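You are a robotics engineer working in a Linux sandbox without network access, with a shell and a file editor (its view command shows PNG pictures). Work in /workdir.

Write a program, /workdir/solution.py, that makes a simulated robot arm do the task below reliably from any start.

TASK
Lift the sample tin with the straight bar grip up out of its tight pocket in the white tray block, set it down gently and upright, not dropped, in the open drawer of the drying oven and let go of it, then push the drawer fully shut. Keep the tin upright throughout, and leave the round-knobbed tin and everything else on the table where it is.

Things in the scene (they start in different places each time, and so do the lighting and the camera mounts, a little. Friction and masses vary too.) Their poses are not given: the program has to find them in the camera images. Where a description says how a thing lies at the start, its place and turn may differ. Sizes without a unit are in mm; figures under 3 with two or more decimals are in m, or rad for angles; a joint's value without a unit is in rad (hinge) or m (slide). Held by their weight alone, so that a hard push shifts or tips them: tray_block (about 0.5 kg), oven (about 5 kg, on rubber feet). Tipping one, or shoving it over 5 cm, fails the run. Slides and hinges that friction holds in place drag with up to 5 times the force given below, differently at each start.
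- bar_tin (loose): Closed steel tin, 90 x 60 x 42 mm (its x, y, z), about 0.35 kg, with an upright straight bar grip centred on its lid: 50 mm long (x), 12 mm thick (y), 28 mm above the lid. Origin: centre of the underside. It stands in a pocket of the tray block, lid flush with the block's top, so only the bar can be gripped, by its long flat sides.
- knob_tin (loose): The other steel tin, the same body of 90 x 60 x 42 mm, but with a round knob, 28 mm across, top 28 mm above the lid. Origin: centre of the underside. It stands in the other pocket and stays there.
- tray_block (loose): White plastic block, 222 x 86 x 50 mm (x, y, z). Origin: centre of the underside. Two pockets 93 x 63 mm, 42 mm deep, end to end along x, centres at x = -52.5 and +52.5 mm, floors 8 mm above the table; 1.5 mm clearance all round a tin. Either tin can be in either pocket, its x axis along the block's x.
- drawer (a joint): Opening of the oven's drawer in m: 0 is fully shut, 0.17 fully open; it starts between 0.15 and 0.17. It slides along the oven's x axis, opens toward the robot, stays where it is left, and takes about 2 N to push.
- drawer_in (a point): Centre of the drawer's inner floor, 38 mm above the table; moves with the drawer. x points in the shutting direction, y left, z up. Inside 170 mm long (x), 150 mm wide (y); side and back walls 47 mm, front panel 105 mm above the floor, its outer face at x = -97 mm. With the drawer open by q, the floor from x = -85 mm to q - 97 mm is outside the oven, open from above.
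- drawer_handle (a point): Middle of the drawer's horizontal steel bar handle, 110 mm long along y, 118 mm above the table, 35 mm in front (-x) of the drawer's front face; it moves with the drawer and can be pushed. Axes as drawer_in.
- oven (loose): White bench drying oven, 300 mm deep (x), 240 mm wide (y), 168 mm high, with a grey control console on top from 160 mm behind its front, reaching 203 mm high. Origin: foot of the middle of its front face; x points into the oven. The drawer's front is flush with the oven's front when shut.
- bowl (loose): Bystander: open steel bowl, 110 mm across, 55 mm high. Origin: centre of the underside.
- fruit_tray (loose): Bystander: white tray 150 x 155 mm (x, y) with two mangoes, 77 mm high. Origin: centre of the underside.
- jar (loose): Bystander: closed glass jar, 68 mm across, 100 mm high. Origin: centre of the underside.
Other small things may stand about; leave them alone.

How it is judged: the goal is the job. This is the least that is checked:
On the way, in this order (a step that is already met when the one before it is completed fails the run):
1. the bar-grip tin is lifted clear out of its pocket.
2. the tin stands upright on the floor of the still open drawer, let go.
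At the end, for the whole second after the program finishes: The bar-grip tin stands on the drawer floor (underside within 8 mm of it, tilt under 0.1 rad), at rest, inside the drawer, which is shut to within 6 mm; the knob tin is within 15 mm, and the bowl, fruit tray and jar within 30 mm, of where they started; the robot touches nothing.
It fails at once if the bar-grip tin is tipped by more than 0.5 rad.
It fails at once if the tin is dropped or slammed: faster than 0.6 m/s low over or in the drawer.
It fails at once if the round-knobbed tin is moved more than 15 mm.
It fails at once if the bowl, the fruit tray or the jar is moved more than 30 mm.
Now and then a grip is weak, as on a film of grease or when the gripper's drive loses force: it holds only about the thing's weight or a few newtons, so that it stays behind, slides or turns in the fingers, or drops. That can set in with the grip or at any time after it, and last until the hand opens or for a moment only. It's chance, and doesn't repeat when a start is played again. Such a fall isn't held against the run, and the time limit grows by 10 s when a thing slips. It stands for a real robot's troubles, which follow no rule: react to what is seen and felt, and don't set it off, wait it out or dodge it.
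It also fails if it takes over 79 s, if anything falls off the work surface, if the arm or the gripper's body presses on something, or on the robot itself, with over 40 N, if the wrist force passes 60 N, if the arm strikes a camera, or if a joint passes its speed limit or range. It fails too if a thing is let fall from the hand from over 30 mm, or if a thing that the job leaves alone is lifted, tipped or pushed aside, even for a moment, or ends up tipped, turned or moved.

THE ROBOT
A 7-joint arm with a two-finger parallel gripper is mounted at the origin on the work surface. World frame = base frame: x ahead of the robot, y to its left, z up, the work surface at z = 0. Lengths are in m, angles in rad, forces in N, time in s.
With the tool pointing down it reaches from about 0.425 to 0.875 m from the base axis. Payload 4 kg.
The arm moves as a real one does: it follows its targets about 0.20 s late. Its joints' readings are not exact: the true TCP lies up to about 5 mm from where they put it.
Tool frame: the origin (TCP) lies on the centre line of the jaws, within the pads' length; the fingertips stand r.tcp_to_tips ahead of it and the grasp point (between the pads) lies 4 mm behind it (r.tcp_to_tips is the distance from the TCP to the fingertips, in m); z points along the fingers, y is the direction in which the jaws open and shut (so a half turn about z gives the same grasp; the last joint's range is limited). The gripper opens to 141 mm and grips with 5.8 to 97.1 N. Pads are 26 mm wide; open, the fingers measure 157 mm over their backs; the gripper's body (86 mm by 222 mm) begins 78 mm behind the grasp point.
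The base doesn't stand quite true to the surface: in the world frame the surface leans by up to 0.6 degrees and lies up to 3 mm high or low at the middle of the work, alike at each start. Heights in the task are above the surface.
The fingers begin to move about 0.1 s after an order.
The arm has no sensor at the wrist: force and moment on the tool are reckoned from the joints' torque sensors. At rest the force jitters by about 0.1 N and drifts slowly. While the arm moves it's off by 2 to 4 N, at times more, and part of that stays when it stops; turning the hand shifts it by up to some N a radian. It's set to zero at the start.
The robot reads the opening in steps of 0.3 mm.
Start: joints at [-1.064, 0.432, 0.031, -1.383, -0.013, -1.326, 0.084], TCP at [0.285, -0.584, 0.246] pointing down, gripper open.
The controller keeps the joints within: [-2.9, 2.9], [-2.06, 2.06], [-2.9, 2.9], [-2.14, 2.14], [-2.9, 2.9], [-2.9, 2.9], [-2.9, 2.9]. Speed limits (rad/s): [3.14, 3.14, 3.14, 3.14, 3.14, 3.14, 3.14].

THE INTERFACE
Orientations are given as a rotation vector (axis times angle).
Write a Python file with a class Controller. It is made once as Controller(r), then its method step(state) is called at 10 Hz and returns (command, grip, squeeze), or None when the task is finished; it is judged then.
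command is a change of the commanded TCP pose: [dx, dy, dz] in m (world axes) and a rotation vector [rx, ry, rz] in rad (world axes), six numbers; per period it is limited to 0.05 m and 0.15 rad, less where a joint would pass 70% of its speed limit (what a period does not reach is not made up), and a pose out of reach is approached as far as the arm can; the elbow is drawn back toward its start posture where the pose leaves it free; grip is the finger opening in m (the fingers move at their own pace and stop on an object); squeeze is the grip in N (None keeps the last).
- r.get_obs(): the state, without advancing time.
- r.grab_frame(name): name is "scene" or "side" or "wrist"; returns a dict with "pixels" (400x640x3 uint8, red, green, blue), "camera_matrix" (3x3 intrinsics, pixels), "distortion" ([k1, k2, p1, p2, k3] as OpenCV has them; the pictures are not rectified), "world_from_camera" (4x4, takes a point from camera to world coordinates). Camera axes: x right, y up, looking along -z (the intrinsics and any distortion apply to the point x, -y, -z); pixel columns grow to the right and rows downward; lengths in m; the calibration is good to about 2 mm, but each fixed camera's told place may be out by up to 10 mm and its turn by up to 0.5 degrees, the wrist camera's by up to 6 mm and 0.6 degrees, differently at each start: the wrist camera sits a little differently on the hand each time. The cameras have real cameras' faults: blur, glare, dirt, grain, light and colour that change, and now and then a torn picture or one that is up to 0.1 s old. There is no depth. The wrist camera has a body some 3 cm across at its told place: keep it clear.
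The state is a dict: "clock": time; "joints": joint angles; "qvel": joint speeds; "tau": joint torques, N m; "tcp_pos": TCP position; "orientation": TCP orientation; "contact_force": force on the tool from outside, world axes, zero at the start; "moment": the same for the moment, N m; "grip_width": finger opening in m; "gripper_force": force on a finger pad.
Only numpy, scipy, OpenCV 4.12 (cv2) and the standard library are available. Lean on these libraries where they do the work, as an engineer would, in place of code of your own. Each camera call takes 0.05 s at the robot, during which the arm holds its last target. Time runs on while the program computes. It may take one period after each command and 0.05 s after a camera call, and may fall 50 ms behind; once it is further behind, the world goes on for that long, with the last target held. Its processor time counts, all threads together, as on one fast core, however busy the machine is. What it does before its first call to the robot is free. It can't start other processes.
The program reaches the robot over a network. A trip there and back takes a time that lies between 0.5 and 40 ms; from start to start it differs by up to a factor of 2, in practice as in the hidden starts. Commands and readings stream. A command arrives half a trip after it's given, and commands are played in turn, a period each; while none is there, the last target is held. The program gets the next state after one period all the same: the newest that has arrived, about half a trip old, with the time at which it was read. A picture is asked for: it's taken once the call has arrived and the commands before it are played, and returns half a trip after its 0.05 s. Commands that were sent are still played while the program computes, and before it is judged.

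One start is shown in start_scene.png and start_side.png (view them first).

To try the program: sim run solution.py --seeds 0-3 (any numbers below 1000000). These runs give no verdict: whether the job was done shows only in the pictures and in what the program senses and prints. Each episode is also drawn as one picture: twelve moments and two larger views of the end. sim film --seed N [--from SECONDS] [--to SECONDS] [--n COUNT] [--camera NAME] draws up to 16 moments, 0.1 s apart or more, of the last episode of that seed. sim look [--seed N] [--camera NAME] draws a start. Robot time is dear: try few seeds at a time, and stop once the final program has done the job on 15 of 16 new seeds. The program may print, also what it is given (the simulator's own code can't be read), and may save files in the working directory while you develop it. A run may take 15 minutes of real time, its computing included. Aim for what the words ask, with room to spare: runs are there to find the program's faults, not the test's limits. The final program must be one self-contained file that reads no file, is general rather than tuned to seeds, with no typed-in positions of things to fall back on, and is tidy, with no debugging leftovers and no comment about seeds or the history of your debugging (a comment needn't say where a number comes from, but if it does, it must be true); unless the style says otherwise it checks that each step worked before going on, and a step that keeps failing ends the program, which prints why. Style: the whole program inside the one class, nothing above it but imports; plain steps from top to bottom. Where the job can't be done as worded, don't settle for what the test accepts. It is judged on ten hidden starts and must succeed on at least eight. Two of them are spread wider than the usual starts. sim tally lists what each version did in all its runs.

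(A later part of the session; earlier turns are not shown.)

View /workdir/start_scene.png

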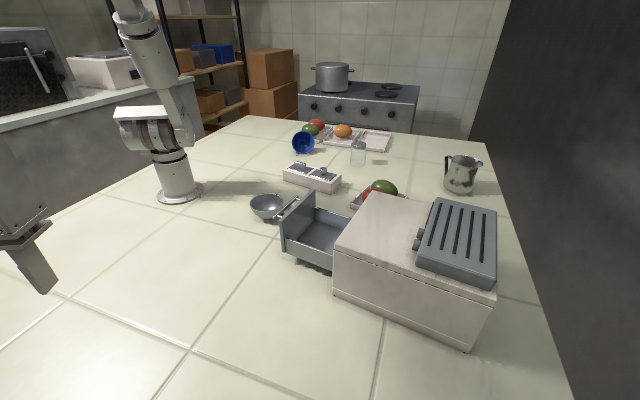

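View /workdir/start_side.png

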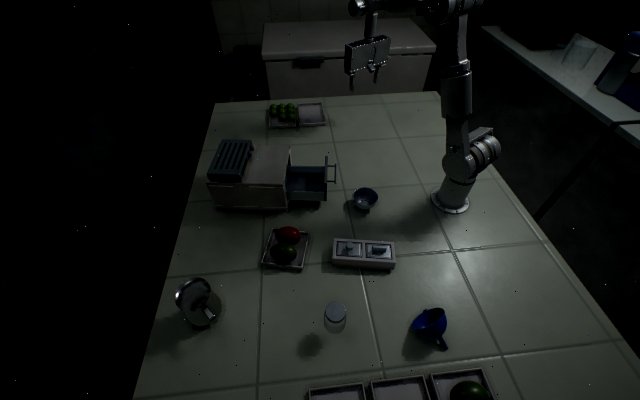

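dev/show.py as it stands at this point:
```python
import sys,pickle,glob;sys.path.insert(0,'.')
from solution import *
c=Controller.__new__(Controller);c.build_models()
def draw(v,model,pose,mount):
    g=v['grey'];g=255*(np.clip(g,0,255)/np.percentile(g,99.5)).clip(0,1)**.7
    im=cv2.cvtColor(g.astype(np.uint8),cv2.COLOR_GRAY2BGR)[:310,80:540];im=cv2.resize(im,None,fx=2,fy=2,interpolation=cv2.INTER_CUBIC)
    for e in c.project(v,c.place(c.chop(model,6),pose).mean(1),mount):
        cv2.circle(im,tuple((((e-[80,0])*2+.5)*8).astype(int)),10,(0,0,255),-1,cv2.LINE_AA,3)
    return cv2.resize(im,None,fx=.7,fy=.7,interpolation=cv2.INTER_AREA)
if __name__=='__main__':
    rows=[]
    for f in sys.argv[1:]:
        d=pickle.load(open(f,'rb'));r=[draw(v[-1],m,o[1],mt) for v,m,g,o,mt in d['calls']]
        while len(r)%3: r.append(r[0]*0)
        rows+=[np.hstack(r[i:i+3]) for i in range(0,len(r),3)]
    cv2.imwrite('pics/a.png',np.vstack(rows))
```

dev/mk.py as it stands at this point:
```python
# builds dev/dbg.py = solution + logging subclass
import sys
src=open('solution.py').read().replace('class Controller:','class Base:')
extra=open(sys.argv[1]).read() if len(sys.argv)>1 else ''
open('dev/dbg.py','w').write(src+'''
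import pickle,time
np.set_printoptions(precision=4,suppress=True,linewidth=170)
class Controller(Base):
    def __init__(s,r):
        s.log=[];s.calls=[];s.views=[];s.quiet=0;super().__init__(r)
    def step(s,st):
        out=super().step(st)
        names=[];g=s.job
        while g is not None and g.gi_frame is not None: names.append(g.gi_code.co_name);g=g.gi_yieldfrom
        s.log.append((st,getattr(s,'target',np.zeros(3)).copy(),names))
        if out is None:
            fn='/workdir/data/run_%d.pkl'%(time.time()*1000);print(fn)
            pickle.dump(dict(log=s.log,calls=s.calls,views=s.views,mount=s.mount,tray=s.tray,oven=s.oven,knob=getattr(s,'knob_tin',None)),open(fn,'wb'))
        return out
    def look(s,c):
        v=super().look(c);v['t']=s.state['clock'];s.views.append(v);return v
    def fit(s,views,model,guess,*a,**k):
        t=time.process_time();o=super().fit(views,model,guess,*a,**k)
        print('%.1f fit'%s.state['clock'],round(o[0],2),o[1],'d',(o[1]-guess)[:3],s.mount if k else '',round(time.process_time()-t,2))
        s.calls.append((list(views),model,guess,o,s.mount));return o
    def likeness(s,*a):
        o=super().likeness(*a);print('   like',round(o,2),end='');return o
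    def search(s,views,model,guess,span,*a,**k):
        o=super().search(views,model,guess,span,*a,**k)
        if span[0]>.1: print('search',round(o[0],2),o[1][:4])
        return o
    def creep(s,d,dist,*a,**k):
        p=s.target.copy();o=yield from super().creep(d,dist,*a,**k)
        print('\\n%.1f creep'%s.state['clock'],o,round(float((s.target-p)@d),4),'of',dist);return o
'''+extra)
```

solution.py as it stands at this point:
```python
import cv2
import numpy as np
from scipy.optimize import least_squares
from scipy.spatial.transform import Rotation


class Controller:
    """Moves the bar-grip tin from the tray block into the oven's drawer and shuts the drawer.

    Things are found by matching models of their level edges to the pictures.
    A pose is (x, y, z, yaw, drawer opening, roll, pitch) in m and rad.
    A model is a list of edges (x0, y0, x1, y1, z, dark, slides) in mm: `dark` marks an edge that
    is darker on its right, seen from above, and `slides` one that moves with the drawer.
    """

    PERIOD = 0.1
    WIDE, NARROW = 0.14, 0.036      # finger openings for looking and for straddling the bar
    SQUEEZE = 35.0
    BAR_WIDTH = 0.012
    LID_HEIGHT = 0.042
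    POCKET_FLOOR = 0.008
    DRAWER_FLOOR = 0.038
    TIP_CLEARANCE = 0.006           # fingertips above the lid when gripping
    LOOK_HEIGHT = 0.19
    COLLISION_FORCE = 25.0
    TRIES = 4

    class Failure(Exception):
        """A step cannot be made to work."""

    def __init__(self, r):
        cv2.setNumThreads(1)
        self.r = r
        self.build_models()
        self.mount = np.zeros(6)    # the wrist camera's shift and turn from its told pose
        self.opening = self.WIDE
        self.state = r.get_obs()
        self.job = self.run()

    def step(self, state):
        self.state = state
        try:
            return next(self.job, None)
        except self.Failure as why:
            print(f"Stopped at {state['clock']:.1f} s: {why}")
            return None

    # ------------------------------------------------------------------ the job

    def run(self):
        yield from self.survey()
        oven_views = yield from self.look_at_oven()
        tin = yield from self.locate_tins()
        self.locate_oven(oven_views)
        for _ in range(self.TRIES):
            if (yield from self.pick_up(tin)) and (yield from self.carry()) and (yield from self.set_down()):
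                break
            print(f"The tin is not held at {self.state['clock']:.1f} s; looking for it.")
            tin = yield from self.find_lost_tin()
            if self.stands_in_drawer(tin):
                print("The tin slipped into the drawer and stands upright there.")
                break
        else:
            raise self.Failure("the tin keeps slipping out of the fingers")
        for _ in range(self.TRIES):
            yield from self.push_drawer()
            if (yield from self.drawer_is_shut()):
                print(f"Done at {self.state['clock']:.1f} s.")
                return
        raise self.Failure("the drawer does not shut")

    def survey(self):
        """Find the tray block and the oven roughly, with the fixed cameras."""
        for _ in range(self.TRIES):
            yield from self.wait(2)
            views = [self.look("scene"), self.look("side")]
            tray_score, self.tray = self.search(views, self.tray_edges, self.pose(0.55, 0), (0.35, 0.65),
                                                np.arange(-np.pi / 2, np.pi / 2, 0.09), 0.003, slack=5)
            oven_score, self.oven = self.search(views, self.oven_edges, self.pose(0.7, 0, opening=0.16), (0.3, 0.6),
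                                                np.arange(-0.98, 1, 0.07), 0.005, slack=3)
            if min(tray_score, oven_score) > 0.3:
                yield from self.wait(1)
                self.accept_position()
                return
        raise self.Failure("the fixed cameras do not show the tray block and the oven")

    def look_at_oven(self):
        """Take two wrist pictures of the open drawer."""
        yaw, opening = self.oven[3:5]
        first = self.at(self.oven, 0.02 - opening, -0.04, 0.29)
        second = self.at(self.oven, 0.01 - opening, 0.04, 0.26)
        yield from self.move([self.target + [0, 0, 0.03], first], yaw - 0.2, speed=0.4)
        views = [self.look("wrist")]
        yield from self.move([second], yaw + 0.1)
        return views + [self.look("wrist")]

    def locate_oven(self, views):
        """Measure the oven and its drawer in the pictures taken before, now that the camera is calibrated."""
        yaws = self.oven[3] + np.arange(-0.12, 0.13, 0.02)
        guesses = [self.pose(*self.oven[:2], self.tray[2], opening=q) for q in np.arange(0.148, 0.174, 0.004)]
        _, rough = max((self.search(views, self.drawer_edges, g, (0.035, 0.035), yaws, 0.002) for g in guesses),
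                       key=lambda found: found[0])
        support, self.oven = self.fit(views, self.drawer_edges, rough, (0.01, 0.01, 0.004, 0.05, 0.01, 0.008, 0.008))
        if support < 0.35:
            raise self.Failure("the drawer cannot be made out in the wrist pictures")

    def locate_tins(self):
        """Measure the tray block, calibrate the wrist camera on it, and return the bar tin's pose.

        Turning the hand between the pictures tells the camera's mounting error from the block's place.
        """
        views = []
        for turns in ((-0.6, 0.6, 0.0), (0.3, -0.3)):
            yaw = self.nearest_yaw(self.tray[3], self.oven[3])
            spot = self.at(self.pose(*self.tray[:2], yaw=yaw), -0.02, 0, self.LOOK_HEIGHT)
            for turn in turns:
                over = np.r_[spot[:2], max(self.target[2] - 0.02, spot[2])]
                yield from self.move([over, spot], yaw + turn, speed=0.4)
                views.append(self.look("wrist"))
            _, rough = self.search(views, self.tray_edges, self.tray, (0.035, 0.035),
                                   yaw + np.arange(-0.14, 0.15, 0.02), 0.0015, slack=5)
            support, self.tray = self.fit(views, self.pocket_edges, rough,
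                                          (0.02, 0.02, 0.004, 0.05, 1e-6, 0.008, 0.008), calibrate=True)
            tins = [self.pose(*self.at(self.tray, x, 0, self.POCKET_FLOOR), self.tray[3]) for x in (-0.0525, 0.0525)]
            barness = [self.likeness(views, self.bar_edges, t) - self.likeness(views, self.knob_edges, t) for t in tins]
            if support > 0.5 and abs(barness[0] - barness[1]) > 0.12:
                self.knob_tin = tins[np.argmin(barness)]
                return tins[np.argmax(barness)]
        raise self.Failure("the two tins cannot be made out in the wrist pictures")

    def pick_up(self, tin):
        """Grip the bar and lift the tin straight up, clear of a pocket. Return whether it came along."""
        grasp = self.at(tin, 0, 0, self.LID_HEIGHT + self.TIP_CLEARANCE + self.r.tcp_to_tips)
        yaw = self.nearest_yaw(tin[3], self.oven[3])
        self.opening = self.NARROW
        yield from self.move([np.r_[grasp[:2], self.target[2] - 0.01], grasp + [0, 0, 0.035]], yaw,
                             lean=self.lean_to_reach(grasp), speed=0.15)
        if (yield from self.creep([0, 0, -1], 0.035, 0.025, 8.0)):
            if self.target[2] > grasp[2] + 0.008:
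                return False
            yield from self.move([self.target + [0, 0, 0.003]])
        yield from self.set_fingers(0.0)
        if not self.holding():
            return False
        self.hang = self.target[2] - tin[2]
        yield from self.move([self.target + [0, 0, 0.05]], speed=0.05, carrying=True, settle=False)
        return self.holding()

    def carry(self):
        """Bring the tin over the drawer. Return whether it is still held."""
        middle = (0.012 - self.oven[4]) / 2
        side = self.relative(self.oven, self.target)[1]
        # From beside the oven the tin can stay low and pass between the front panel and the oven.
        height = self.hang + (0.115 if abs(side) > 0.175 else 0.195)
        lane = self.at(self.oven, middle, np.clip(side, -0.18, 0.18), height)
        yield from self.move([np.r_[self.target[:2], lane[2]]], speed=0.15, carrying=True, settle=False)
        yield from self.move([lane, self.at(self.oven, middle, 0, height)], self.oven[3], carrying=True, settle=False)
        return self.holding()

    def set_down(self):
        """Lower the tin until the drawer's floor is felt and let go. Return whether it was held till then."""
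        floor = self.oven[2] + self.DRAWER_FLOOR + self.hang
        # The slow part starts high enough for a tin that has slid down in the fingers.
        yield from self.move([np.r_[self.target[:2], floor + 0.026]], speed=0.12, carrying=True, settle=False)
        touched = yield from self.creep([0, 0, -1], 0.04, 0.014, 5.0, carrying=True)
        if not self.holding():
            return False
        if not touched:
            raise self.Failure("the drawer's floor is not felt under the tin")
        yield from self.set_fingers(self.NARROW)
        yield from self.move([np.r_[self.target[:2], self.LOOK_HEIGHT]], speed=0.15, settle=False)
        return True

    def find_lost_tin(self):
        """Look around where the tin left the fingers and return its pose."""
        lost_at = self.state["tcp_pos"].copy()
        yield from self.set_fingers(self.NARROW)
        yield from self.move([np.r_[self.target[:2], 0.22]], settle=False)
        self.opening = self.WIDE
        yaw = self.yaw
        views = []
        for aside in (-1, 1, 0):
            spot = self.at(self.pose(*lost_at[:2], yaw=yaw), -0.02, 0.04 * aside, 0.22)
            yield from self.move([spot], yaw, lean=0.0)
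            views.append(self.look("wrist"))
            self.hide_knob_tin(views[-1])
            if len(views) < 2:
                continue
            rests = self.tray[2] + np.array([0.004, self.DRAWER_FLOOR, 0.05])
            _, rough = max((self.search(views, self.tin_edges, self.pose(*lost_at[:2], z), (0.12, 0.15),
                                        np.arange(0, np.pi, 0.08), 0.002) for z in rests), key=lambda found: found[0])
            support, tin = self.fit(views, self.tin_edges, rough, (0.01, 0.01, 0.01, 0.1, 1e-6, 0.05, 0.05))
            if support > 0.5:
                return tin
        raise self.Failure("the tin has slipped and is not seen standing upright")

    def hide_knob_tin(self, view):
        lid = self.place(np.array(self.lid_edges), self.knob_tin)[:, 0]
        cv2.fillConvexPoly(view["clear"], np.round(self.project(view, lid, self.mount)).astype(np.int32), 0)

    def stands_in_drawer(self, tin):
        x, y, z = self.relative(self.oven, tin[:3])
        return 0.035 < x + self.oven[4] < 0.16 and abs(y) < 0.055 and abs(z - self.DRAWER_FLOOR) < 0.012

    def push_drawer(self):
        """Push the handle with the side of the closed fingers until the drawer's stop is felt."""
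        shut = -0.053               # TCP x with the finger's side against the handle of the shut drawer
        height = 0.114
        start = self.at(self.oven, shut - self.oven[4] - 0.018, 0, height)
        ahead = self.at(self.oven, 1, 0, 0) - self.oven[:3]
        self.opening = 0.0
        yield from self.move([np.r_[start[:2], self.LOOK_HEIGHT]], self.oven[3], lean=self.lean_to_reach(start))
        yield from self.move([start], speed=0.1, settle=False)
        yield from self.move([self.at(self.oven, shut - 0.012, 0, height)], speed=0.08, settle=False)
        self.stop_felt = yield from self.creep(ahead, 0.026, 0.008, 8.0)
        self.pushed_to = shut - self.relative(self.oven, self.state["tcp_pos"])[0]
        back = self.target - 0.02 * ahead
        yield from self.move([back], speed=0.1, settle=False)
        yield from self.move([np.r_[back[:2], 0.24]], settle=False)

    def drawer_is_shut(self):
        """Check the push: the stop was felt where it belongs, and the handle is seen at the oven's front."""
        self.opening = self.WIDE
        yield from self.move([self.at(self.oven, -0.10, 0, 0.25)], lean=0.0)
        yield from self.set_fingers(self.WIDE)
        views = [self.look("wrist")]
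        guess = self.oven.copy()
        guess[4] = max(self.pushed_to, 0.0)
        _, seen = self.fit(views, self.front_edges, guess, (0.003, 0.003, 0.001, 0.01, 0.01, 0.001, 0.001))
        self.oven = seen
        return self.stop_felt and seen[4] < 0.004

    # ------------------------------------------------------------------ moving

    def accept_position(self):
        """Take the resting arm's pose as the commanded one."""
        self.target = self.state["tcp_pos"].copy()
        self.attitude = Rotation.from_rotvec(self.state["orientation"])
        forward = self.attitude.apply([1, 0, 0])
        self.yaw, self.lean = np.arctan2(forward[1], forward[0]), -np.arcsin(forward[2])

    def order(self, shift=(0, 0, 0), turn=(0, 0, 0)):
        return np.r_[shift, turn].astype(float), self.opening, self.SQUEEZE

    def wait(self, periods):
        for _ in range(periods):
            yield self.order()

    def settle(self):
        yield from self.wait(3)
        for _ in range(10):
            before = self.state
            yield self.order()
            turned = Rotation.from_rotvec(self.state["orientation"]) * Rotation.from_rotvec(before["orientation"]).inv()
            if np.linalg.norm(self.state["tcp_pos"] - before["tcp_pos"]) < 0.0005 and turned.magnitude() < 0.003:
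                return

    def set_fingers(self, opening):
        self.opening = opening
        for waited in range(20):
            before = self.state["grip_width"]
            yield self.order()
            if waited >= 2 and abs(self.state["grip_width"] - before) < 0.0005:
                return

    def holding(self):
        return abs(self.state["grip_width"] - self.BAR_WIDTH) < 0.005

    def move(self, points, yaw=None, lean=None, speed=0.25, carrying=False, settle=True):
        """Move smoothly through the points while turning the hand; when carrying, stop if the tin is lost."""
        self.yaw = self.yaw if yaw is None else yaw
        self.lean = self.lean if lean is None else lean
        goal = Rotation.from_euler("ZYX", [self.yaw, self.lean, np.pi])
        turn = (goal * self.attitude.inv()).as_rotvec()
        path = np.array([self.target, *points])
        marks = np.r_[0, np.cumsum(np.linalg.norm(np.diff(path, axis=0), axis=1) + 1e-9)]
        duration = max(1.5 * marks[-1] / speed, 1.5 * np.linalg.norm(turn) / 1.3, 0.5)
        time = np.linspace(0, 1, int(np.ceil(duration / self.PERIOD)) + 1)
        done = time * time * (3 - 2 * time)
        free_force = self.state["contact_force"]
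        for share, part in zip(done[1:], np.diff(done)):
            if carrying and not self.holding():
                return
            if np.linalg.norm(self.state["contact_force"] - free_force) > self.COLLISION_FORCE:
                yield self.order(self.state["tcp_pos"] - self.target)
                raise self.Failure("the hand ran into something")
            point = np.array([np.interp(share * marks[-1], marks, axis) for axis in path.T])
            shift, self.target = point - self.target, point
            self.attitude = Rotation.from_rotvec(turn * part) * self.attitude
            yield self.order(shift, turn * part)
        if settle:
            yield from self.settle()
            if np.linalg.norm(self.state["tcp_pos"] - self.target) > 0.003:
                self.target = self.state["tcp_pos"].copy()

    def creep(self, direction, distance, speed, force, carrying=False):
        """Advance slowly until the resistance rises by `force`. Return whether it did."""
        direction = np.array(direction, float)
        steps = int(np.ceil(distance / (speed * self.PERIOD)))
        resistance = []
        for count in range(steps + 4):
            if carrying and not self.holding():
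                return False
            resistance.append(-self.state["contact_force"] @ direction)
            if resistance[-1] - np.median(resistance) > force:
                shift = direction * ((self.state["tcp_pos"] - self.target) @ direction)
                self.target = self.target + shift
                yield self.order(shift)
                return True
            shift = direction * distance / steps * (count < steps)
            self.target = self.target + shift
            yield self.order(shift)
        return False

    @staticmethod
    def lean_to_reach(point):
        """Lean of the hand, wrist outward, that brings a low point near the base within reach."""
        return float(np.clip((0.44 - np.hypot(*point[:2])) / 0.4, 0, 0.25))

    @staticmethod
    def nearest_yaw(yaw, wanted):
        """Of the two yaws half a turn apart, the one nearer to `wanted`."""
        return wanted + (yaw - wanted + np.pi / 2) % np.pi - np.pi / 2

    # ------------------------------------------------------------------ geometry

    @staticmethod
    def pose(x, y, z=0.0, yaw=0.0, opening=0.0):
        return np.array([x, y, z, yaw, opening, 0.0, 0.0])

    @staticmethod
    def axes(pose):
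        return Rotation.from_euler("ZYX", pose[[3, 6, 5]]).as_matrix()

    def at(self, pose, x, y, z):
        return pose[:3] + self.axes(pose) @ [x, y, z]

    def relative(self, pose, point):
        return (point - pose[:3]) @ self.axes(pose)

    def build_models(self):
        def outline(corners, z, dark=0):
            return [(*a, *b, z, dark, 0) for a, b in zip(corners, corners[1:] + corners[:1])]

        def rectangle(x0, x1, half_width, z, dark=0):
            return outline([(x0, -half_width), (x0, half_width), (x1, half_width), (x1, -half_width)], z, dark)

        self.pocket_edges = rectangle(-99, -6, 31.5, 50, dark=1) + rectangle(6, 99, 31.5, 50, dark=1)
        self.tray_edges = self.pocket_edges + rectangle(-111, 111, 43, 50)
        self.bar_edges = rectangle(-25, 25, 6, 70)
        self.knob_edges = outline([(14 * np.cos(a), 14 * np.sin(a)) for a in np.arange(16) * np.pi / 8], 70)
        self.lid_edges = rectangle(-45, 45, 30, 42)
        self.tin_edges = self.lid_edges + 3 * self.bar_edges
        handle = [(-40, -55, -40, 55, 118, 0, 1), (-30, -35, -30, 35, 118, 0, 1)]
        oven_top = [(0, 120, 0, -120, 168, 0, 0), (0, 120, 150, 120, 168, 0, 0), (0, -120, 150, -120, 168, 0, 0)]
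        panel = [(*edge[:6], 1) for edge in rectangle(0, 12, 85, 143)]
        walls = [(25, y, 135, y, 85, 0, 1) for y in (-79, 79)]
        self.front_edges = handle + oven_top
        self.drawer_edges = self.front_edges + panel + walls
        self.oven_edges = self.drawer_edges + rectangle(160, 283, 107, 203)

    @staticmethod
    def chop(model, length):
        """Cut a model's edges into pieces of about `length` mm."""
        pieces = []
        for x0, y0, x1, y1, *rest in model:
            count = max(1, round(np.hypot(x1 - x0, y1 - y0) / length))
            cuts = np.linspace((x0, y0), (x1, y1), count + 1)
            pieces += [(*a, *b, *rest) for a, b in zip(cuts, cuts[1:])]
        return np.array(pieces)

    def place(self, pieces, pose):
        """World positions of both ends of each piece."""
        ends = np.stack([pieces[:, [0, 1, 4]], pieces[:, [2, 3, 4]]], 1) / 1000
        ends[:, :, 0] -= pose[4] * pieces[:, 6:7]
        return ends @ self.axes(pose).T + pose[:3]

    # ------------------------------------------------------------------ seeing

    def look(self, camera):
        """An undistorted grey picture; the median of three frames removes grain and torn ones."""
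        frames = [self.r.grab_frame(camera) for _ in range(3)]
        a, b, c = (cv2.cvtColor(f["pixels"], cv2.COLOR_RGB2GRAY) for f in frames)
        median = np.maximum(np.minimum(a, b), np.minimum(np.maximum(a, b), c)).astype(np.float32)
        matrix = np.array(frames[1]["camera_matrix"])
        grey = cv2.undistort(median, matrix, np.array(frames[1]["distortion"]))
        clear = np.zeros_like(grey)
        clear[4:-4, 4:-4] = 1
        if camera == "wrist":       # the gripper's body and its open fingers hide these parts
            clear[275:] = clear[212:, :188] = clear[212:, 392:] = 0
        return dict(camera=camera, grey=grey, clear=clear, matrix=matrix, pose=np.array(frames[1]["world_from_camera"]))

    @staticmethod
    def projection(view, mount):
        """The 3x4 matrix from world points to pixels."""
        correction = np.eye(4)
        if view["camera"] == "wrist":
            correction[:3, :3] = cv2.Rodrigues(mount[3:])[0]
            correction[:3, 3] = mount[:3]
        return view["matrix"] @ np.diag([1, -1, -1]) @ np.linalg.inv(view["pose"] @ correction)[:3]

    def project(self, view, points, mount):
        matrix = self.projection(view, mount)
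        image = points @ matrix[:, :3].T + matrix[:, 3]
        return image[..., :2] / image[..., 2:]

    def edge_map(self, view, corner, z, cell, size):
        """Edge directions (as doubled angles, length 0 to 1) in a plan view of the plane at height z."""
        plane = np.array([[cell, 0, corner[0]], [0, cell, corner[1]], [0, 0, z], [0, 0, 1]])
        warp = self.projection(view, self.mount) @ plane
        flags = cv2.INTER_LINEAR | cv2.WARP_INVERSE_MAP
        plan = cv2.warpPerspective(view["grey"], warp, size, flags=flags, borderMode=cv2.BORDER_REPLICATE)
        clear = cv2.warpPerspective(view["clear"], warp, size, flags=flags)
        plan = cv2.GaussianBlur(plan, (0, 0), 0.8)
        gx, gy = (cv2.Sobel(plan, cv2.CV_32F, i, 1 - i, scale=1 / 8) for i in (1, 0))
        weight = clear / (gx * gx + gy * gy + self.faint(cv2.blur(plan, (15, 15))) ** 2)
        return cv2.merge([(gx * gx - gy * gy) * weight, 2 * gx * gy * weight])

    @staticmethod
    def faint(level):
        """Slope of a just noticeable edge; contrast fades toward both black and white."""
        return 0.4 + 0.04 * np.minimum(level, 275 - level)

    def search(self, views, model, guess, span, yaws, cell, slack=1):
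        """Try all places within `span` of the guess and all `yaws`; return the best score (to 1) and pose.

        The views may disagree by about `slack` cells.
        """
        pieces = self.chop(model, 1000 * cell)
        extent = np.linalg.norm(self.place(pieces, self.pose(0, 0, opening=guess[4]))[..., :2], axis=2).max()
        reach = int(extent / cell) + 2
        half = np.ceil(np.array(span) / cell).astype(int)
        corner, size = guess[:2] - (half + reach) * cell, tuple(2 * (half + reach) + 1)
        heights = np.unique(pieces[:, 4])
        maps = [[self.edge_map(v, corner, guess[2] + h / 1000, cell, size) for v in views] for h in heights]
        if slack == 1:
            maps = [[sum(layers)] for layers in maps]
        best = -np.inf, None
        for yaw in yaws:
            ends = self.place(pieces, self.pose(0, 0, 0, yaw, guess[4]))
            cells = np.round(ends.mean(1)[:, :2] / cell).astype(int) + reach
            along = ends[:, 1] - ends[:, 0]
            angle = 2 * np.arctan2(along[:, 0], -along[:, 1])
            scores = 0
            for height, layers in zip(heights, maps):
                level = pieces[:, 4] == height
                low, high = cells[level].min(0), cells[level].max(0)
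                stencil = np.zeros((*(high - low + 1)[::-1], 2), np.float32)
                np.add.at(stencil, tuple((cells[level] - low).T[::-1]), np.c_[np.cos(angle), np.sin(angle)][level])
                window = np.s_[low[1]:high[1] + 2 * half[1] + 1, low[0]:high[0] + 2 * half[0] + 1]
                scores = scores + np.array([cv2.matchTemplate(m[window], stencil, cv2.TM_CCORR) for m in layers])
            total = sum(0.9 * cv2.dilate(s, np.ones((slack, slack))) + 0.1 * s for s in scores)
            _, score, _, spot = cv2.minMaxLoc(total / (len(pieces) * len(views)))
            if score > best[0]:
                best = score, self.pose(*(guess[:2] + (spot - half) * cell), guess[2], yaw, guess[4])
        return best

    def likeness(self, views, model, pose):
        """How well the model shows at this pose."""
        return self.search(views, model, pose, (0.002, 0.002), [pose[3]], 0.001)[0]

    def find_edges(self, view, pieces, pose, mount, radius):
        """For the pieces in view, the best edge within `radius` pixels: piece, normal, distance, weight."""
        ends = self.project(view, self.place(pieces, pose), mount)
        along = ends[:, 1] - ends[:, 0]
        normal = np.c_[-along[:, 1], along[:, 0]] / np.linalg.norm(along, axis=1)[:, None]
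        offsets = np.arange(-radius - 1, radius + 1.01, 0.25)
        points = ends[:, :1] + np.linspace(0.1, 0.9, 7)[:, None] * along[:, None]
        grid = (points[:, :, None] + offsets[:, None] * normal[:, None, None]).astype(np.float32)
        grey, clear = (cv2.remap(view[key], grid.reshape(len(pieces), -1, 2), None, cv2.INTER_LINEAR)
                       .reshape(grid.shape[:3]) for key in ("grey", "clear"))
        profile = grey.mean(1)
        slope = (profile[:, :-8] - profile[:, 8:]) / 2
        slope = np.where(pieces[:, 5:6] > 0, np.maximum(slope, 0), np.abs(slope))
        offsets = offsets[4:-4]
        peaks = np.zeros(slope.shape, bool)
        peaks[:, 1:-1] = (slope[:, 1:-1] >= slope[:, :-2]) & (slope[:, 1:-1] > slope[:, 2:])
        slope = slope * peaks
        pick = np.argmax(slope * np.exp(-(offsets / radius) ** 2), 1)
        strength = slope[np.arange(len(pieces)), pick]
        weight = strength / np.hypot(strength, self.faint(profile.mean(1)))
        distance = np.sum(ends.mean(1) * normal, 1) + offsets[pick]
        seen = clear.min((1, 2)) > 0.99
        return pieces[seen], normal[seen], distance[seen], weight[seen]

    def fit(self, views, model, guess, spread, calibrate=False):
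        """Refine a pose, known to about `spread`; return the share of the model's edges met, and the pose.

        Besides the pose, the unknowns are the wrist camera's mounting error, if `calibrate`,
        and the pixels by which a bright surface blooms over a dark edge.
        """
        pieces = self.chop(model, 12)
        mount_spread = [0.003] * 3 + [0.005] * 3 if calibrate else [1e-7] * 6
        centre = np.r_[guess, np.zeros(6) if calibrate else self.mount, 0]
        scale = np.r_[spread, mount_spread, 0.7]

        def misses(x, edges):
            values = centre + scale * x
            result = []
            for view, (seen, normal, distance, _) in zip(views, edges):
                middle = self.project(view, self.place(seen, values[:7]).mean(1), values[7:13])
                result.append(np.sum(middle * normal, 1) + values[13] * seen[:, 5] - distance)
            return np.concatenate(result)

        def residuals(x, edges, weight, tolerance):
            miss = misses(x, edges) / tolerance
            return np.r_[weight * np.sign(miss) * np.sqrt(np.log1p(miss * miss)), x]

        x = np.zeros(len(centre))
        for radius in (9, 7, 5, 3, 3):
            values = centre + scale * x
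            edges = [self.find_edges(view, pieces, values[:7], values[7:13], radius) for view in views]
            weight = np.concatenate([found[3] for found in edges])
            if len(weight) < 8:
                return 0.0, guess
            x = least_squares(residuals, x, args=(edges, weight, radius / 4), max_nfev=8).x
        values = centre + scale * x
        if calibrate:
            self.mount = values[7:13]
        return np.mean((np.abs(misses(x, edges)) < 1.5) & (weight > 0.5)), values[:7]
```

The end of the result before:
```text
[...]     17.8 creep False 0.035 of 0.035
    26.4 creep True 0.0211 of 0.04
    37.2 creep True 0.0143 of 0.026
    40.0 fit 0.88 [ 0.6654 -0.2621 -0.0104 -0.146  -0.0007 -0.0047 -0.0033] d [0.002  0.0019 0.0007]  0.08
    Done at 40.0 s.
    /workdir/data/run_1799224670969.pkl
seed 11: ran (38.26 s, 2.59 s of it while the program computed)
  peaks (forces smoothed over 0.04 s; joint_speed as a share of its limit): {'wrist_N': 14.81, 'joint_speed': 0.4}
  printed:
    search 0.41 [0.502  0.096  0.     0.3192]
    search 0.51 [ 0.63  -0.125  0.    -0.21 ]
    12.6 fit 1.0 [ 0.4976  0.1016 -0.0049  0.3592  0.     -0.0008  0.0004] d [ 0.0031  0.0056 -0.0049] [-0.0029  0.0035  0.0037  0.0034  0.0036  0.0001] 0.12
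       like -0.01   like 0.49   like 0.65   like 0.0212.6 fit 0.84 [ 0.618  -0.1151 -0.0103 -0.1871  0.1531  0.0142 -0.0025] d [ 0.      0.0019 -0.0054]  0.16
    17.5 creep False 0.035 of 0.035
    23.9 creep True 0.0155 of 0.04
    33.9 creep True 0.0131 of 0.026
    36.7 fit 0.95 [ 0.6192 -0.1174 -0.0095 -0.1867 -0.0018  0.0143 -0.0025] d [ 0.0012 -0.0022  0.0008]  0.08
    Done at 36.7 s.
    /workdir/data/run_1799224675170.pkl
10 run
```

```bash
cd /workdir; cat > dev/an.py <<'E'
import sys,pickle,glob;sys.path.insert(0,'dev')
from show import *
np.set_printoptions(precision=1,suppress=True,linewidth=170)
ims=[]
for f in sorted(glob.glob('data/run_*')):
    d=pickle.load(open(f,'rb'));ov=d['calls'][1][3][1];tr=d['calls'][0][3][1];L=d['log']
    push=[st for st,p,n in L if n[1:3]==['push_drawer','creep']]
    g=[st for st,p,n in L if n[1:3]==['pick_up','set_fingers']];sd=[st for st,p,n in L if n[1:3]==['set_down','set_fingers']]
    gf=[st['gripper_force'] for st,p,n in L if n[1:2]==['carry']]
    print(f[-10:],'stop',c.relative(ov,push[-1]['tcp_pos'])*1e3,'floor dz felt %.1f seen %.1f'%((sd[0]['tcp_pos'][2]-g[-1]['tcp_pos'][2])*1e3-30,(ov[2]-tr[2])*1e3),'closeF',g[-1]['contact_force']-g[0]['contact_force'],min(gf))
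    ims+=[draw(d['calls'][1][0][0],c.drawer_edges,ov,d['mount']),draw(d['calls'][2][0][0],c.front_edges,d['calls'][2][3][1],d['mount'])[:250]]
a=ims[4::2][:9];b=ims[5::2][:9]
cv2.imwrite('pics/a.png',np.vstack([np.hstack(a[i:i+3]) for i in(0,3,6)]+[np.hstack(b[i:i+3]) for i in(0,3,6)]))
E
python3 dev/an.py
```

View /workdir/pics/a.png

```text
453821.pkl stop [-49.9   0.1 114.1] floor dz felt -1.1 seen -4.4 closeF [-0.4  0.7  0.1] 34.993590116500854
456735.pkl stop [-50.7  -1.4 111.3] floor dz felt 2.6 seen -4.2 closeF [-0.3 -0.1 -0.7] 26.903084814548492
551891.pkl stop [-55.8   1.  113.6] floor dz felt -0.7 seen -12.1 closeF [-0.1  0.1  1.4] 34.985910058021545
553478.pkl stop [-55.5  -1.3 112.3] floor dz felt -1.1 seen -4.1 closeF [-0.1  0.   0.5] 34.982560873031616
556644.pkl stop [-50.7  -1.6 111.7] floor dz felt -1.2 seen -8.8 closeF [-0.6 -0.1  0. ] 34.980257749557495
557596.pkl stop [-50.3  -1.4 113.3] floor dz felt 5.3 seen -2.9 closeF [-0.4  0.1  0.3] 34.957019090652466
615004.pkl stop [-51.8   0.4 114.4] floor dz felt -0.8 seen -4.1 closeF [ 0.1 -0.1  0.2] 34.992603063583374
620470.pkl stop [-54.5   0.3 113.4] floor dz felt -1.0 seen -5.6 closeF [ 0.4 -0.1  2. ] 34.98345494270325
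621042.pkl stop [-51.7   0.6 112. ] floor dz felt -0.8 seen -4.9 closeF [-0.1  0.  -0.3] 34.98425245285034
643970.pkl stop [-56.4   1.7 112.5] floor dz felt -0.6 seen -2.7 closeF [-0.1  1.   1.1] 34.991682171821594
670969.pkl stop [-50.7  -0.1 112.4] floor dz felt -1.3 seen -6.3 closeF [ 0.1 -0.3  0.7] 34.96940016746521
675170.pkl stop [-51.9   0.2 113.4] floor dz felt 5.5 seen -5.4 closeF [0.5 0.1 0.9] 32.431089878082275
```

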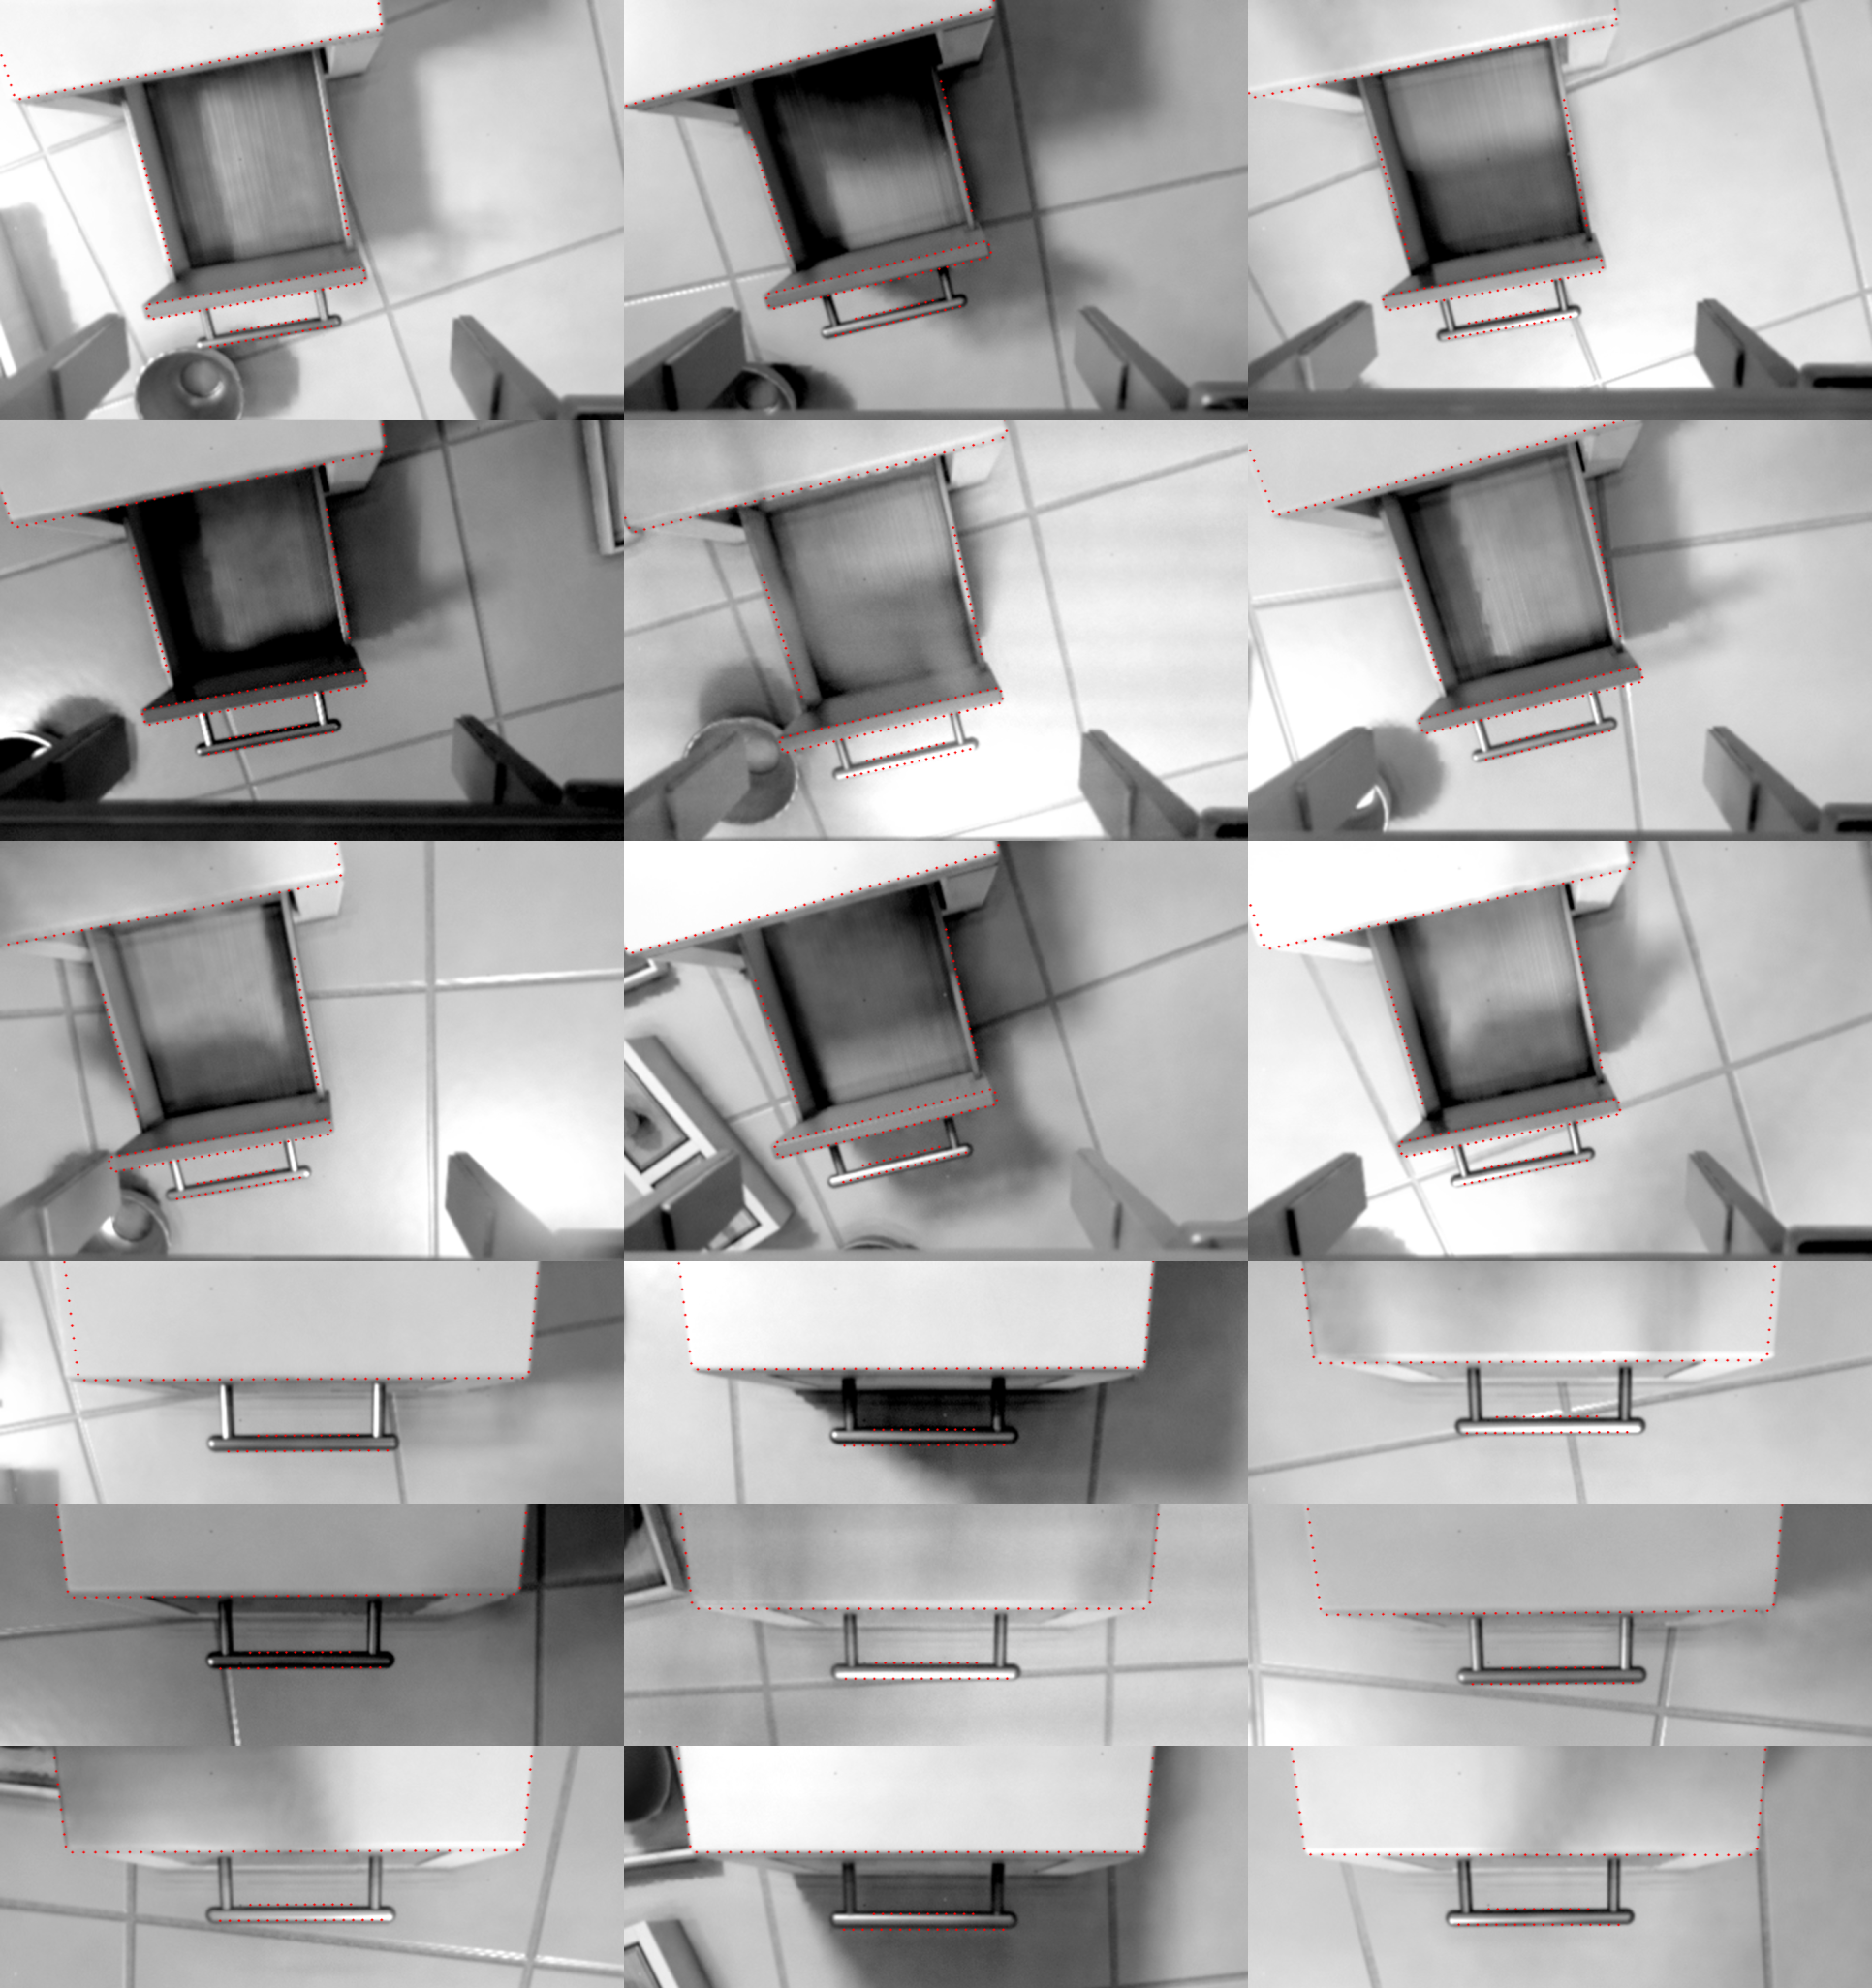

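```bash
cd /workdir; cat > dev/an2.py <<'E'
import sys,pickle,glob,time;sys.path.insert(0,'dev')
from show import *
cv2.setNumThreads(1)
np.set_printoptions(precision=1,suppress=True,linewidth=170)
res={}
for f in sorted(glob.glob('data/run_*')):
    d=pickle.load(open(f,'rb'));c.mount=d['mount'];tr=d['calls'][0][3][1];vs,_,g,o,_=d['calls'][1]
    g=g.copy();g[2]=tr[2]-.001
    s,ov=c.fit(vs,c.drawer_edges,g,(.01,.01,.0003,.05,.01,.001,.001))
    for i,e in enumerate(c.drawer_edges):
        for v in vs:
            p,n,dist,w=c.find_edges(v,c.chop([e],12),ov,c.mount,3)
            if len(p): res.setdefault(e,[]).append(np.median(dist-np.sum(c.project(v,c.place(p,ov).mean(1),c.mount)*n,1)))
    push=[st for st,p,n in d['log'] if n[1:3]==['push_drawer','creep']]
    t=time.time();v=d['calls'][2][0]
    qs=np.arange(-.01,.0121,.001)
    sc=[c.search(v,c.front_edges,c.pose(*ov[:4],q),(.005,.005),[ov[3]],.001)[0] for q in qs]
    print(f[-10:],round(s,2),c.relative(ov,push[-1]['tcp_pos'])*1e3,'q',round(qs[np.argmax(sc)]*1e3),round(max(sc),2),round(time.time()-t,2),(np.array(sc)*100).astype(int))
for e in res: print(e,round(np.median(res[e]),2),round(np.std(res[e]),2))
E
python3 dev/an2.py
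```

```text
453821.pkl 0.68 [-48.8  -0.2 110.7] q 0 0.44 0.46 [35 36 35 36 36 40 43 42 42 43 43 42 40 33 26 29 29 27 28 29 28 27 24]
456735.pkl 0.81 [-49.6  -1.5 107.8] q 0 0.55 0.45 [46 45 47 48 47 47 51 54 54 52 55 54 52 51 45 40 38 39 39 38 40 40 40]
551891.pkl 0.84 [-53.2   2.5 102.4] q 1 0.66 0.38 [53 53 52 53 54 54 54 58 60 61 65 66 65 64 60 58 51 49 50 48 50 51 52]
553478.pkl 0.81 [-54.8  -1.3 109.5] q 3 0.65 0.44 [55 55 55 57 57 57 56 57 61 62 62 61 63 65 64 62 58 50 50 51 52 51 53]
556644.pkl 0.77 [-48.9   1.4 103.9] q -1 0.55 0.38 [43 44 47 48 49 49 48 51 54 54 50 49 50 45 40 39 39 38 39 39 36 38 37]
557596.pkl 0.9 [-53.4  -1.1 111.5] q 0 0.62 0.45 [50 48 50 52 51 53 57 58 58 60 61 60 59 57 55 47 45 45 44 44 46 46 45]
615004.pkl 0.75 [-50.4   1.1 110.7] q -1 0.56 0.36 [43 44 46 46 46 47 50 55 55 55 52 50 50 50 46 43 41 40 40 40 39 39 39]
620470.pkl 0.92 [-53.5  -0.5 109. ] q 1 0.54 0.37 [41 41 40 42 43 42 45 48 51 50 53 54 52 49 46 41 40 42 43 42 45 46 45]
621042.pkl 0.78 [-50.5   1.4 108. ] q -2 0.57 0.36 [45 46 47 47 47 47 52 55 56 53 50 53 50 47 45 45 45 47 48 46 46 47 44]
643970.pkl 0.73 [-55.3   1.5 109.9] q 3 0.67 0.37 [54 54 58 58 58 58 58 61 64 66 67 66 67 67 66 65 61 55 55 55 54 53 52]
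670969.pkl 0.82 [-49.4  -1.2 107.2] q 0 0.57 0.4 [46 44 47 48 48 47 53 54 54 55 56 54 53 49 43 42 40 42 41 42 44 43 41]
675170.pkl 0.83 [-51.1  -0.3 109.1] q -2 0.58 0.4 [48 50 52 54 54 53 51 56 58 57 52 54 56 51 45 44 41 43 44 44 42 44 43]
(-40, -55, -40, 55, 118, 0, 1) -0.25 0.68
(-30, -35, -30, 35, 118, 0, 1) 0.5 1.01
(0, 120, 0, -120, 168, 0, 0) 0.0 0.45
(0, 120, 150, 120, 168, 0, 0) 0.0 1.13
(0, -120, 150, -120, 168, 0, 0) 1.5 2.04
(0, -85, 0, 85, 143, 0, 1) 0.5 0.95
(0, 85, 12, 85, 143, 0, 1) 0.62 0.73
(12, 85, 12, -85, 143, 0, 1) 0.75 0.52
(12, -85, 0, -85, 143, 0, 1) 0.0 1.17
(25, -79, 135, -79, 85, 0, 1) -0.12 0.76
(25, 79, 135, 79, 85, 0, 1) 0.12 1.69
```

```bash
cd /workdir; python3 - <<'E'
s=open('solution.py').read()
def rep(a,b):
    global s
    assert s.count(a)==1,a
    s=s.replace(a,b)
rep("(0.01, 0.01, 0.004, 0.05, 0.01, 0.008, 0.008))","(0.01, 0.01, 0.0006, 0.05, 0.01, 0.002, 0.002))")
rep('''        guess = self.oven.copy()
        guess[4] = max(self.pushed_to, 0.0)
        _, seen = self.fit(views, self.front_edges, guess, (0.003, 0.003, 0.001, 0.01, 0.01, 0.001, 0.001))
        self.oven = seen
        return self.stop_felt and seen[4] < 0.004
''','''        openings = self.oven[4] + np.arange(-0.012, 0.0125, 0.001)
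        scores = np.array([self.likeness(views, self.front_edges, self.pose(*self.oven[:4], q), span=0.005)
                           for q in openings])
        self.oven[4] = openings[scores > scores.max() - 0.05].mean()
        return self.oven[4] < 0.004
''')
rep('''        self.stop_felt = yield from self.creep(ahead, 0.026, 0.008, 8.0)
        self.pushed_to = shut - self.relative(self.oven, self.state["tcp_pos"])[0]
''','''        stopped = yield from self.creep(ahead, 0.032, 0.01, 7.0)
        self.oven[4] = shut - self.relative(self.oven, self.state["tcp_pos"])[0]
''')
rep('''        yield from self.move([np.r_[back[:2], 0.24]], settle=False)
''','''        yield from self.move([np.r_[back[:2], 0.24]], settle=False)
        return stopped
''')
rep('''            yield from self.push_drawer()
            if (yield from self.drawer_is_shut()):''','''            if (yield from self.push_drawer()) and (yield from self.drawer_is_shut()):''')
rep('''until the drawer's stop is felt."""''','''until they are stopped. Return whether they were."""''')
rep('''"""Check the push: the stop was felt where it belongs, and the handle is seen at the oven's front."""''','''"""Measure what is left of the opening from the handle's distance to the oven's front."""''')
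rep("shut = -0.053 ","shut = -0.052 ")
rep("height = 0.114","height = 0.112")
rep('''model, pose):
        """How well the model shows at this pose."""
        return self.search(views, model, pose, (0.002, 0.002),''','''model, pose, span=0.002):
        """How well the model shows within `span` of this pose."""
        return self.search(views, model, pose, (span, span),''')
rep('''        self.opening = self.NARROW
        yield from self.move([np.r_[grasp[:2], self.target[2] - 0.01], grasp + [0, 0, 0.035]], yaw,
                             lean=self.lean_to_reach(grasp), speed=0.15)
''','''        slope = np.arcsin(self.axes(tin)[:2, 2] @ [np.cos(yaw), np.sin(yaw)])
        lean = self.lean_to_reach(grasp)
        self.opening = self.NARROW
        yield from self.move([np.r_[grasp[:2], self.target[2] - 0.01], grasp + [0, 0, 0.035]], yaw,
                             lean + slope, speed=0.2)
''')
rep('''        if not self.holding():
            return False
        self.hang = self.target[2] - tin[2]
        yield from self.move([self.target + [0, 0, 0.05]], speed=0.05, carrying=True, settle=False)
''','''        if not self.holding() or self.state["gripper_force"] < self.SQUEEZE / 2:
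            return False
        self.hang = self.relative(tin, self.target)[2]
        yield from self.move([self.target + [0, 0, 0.05]], speed=0.05, carrying=True, settle=False)
        self.lean = lean            # the next move levels a tin that was found aslant
''')
rep("(0.01, 0.01, 0.01, 0.1, 1e-6, 0.05, 0.05)","(0.01, 0.01, 0.01, 0.1, 1e-6, 0.1, 0.1)")
open('solution.py','w').write(s)
m=open('dev/mk.py').read()
m=m.replace("""def likeness(s,*a):
        o=super().likeness(*a);print('   like',round(o,2),end='');return o""","""def likeness(s,*a,**k):
        o=super().likeness(*a,**k)
        if not k: print('   like',round(o,2),end='')
        return o
    def drawer_is_shut(s):
        q=s.oven[4];o=yield from super().drawer_is_shut();print('gap felt %.1f seen %.1f'%(q*1e3,s.oven[4]*1e3));return o""")
open('dev/mk.py','w').write(m)
E
cat > dev/drop.py <<'E'
    n_open=0;done=False
    def order(s,*a):
        c,g,f=super().order(*a)
        if not s.done and hasattr(s,'hang') and s.opening==0 and s.holding():
            p=s.state['tcp_pos'];o=s.relative(s.oven,p);zb=p[2]-s.hang-s.tray[2]
            if not hasattr(s,'p0'): s.p0=p.copy()
            if MODE: s.done=True;s.n_open=4;print('DROP',s.state['clock'],o,zb)
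        if s.n_open>0: s.n_open-=1;g=0.0165
        return c,g,f
E
cat > dev/droprun.sh <<'E'
# seed, condition
sed "s/MODE/$2/" dev/drop.py > dev/d_$1.txt; python3 dev/mk.py dev/d_$1.txt; sim run dev/dbg.py --seeds $1 | grep -v '^ *$'
E
sh dev/droprun.sh 12 'zb>0.085'; sh dev/droprun.sh 13 'abs(o[1])<0.25'; sh dev/droprun.sh 1 'abs(o[1])<0.02'
```

```text
seed 12: ran (52.16 s, 3.64 s of it while the program computed)
  peaks (forces smoothed over 0.04 s; joint_speed as a share of its limit): {'wrist_N': 11.8, 'joint_speed': 0.4}
  printed:
    search 0.62 [0.391  0.309  0.     0.3192]
    search 0.67 [ 0.625 -0.215  0.    -0.14 ]
    13.2 fit 1.0 [ 0.3856  0.3154 -0.0008  0.3172 -0.      0.0025  0.0021] d [-0.0009  0.0004 -0.0008] [ 0.0001 -0.0012  0.0002  0.0003 -0.0017 -0.0003] 0.13
       like 0.01   like 0.61   like 0.75   like 0.0113.2 fit 0.79 [ 0.615  -0.2078 -0.0008 -0.1311  0.1578  0.0007  0.0003] d [-0.002  -0.0008 -0.0001]  0.15
    17.9 creep False 0.035 of 0.035
    DROP 20.5333 [-0.2479  0.5118  0.1413] 0.0857002597557094
    The tin is not held at 21.2 s; looking for it.
    search 0.73 [0.4284 0.3401 0.0032 0.32  ]
    search 0.63 [0.4344 0.3321 0.0372 0.4   ]
    search 0.67 [0.4344 0.3361 0.0492 0.4   ]
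    24.9 fit 0.97 [ 0.4294  0.3442  0.0056  0.3649  0.      0.0385 -0.0722] d [0.001  0.0041 0.0024]  0.12
    29.2 creep False 0.035 of 0.035
    38.4 creep True 0.026 of 0.04
    47.5 creep True 0.0103 of 0.032
    gap felt 1.7 seen -1.8
    Done at 50.2 s.
    /workdir/data/run_1799224832319.pkl
seed 12 drawn, picture: /workdir/pics/film_25_12.png
1 run
seed 13: ran (32.27 s, 3.18 s of it while the program computed)
  peaks (forces smoothed over 0.04 s; joint_speed as a share of its limit): {'wrist_N': 23.15, 'joint_speed': 0.4}
  printed:
    search 0.67 [0.409  0.297  0.     0.3192]
    search 0.69 [ 0.665 -0.125  0.    -0.07 ]
    13.3 fit 1.0 [ 0.4089  0.3036 -0.0013  0.3286 -0.      0.0005 -0.0024] d [-0.0016  0.0036 -0.0013] [-0.0036 -0.0004  0.0007 -0.0011  0.0033  0.0002] 0.13
       like 0.03   like 0.58   like 0.64   like 0.0113.3 fit 0.84 [ 0.6603 -0.122  -0.0016 -0.0984  0.1516  0.0001 -0.0014] d [-0.0007  0.001  -0.0003]  0.16
    18.1 creep False 0.035 of 0.035
    DROP 22.4167 [-0.1118  0.24    0.1719] 0.1154121816309677
    The tin is not held at 23.1 s; looking for it.
    search 0.49 [0.6756 0.0289 0.0027 3.12  ]
    search 0.47 [ 0.6136 -0.1691  0.0367  3.04  ]
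    search 0.42 [ 0.6136 -0.1631  0.0487  3.04  ]
    26.6 fit 0.62 [ 0.6761  0.0257 -0.0021  3.1259 -0.      0.0673  0.0105] d [ 0.0005 -0.0032 -0.0049]  0.14
    30.3 creep True 0.0077 of 0.035
    The tin is not held at 30.3 s; looking for it.
    Stopped at 31.0 s: the hand ran into something
    /workdir/data/run_1799224886407.pkl
seed 13 drawn, picture: /workdir/pics/film_26_13.png
1 run
seed 1: ran (42.96 s, 3.48 s of it while the program computed)
  peaks (forces smoothed over 0.04 s; joint_speed as a share of its limit): {'wrist_N': 20.01, 'joint_speed': 0.42}
  printed:
    search 0.69 [0.514  0.369  0.     0.0492]
    search 0.67 [ 0.665 -0.18   0.     0.21 ]
    13.6 fit 1.0 [ 0.5119  0.3696 -0.0023  0.0457 -0.      0.0003  0.0005] d [ 0.0024 -0.0024 -0.0023] [ 0.003   0.002   0.0018  0.0022 -0.0015  0.0002] 0.14
       like 0.71   like 0.02   like -0.12   like 0.6513.6 fit 0.8 [ 0.6527 -0.1764 -0.0034  0.1838  0.1532 -0.0002 -0.0014] d [-0.0023 -0.0004 -0.0011]  0.16
    18.1 creep False 0.035 of 0.035
    DROP 24.1583 [-0.0706  0.0155  0.171 ] 0.11379644719978355
    24.9 creep False 0.0 of 0.04
    The tin is not held at 24.9 s; looking for it.
    search 0.6 [ 0.58   -0.2161  0.0017  0.16  ]
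    search 0.64 [ 0.588  -0.2081  0.0357  0.24  ]
    search 0.59 [ 0.592  -0.2081  0.0477  0.24  ]
    28.6 fit 0.6 [ 0.585  -0.2105  0.0237  0.2242  0.      0.0046 -0.0295] d [-0.003  -0.0024 -0.012 ]  0.12
    The tin slipped into the drawer and stands upright there.
    38.4 creep True 0.0141 of 0.032
    gap felt -2.1 seen -0.6
    Done at 41.0 s.
    /workdir/data/run_1799224947336.pkl
seed 1 drawn, picture: /workdir/pics/film_27_1.png
1 run
```

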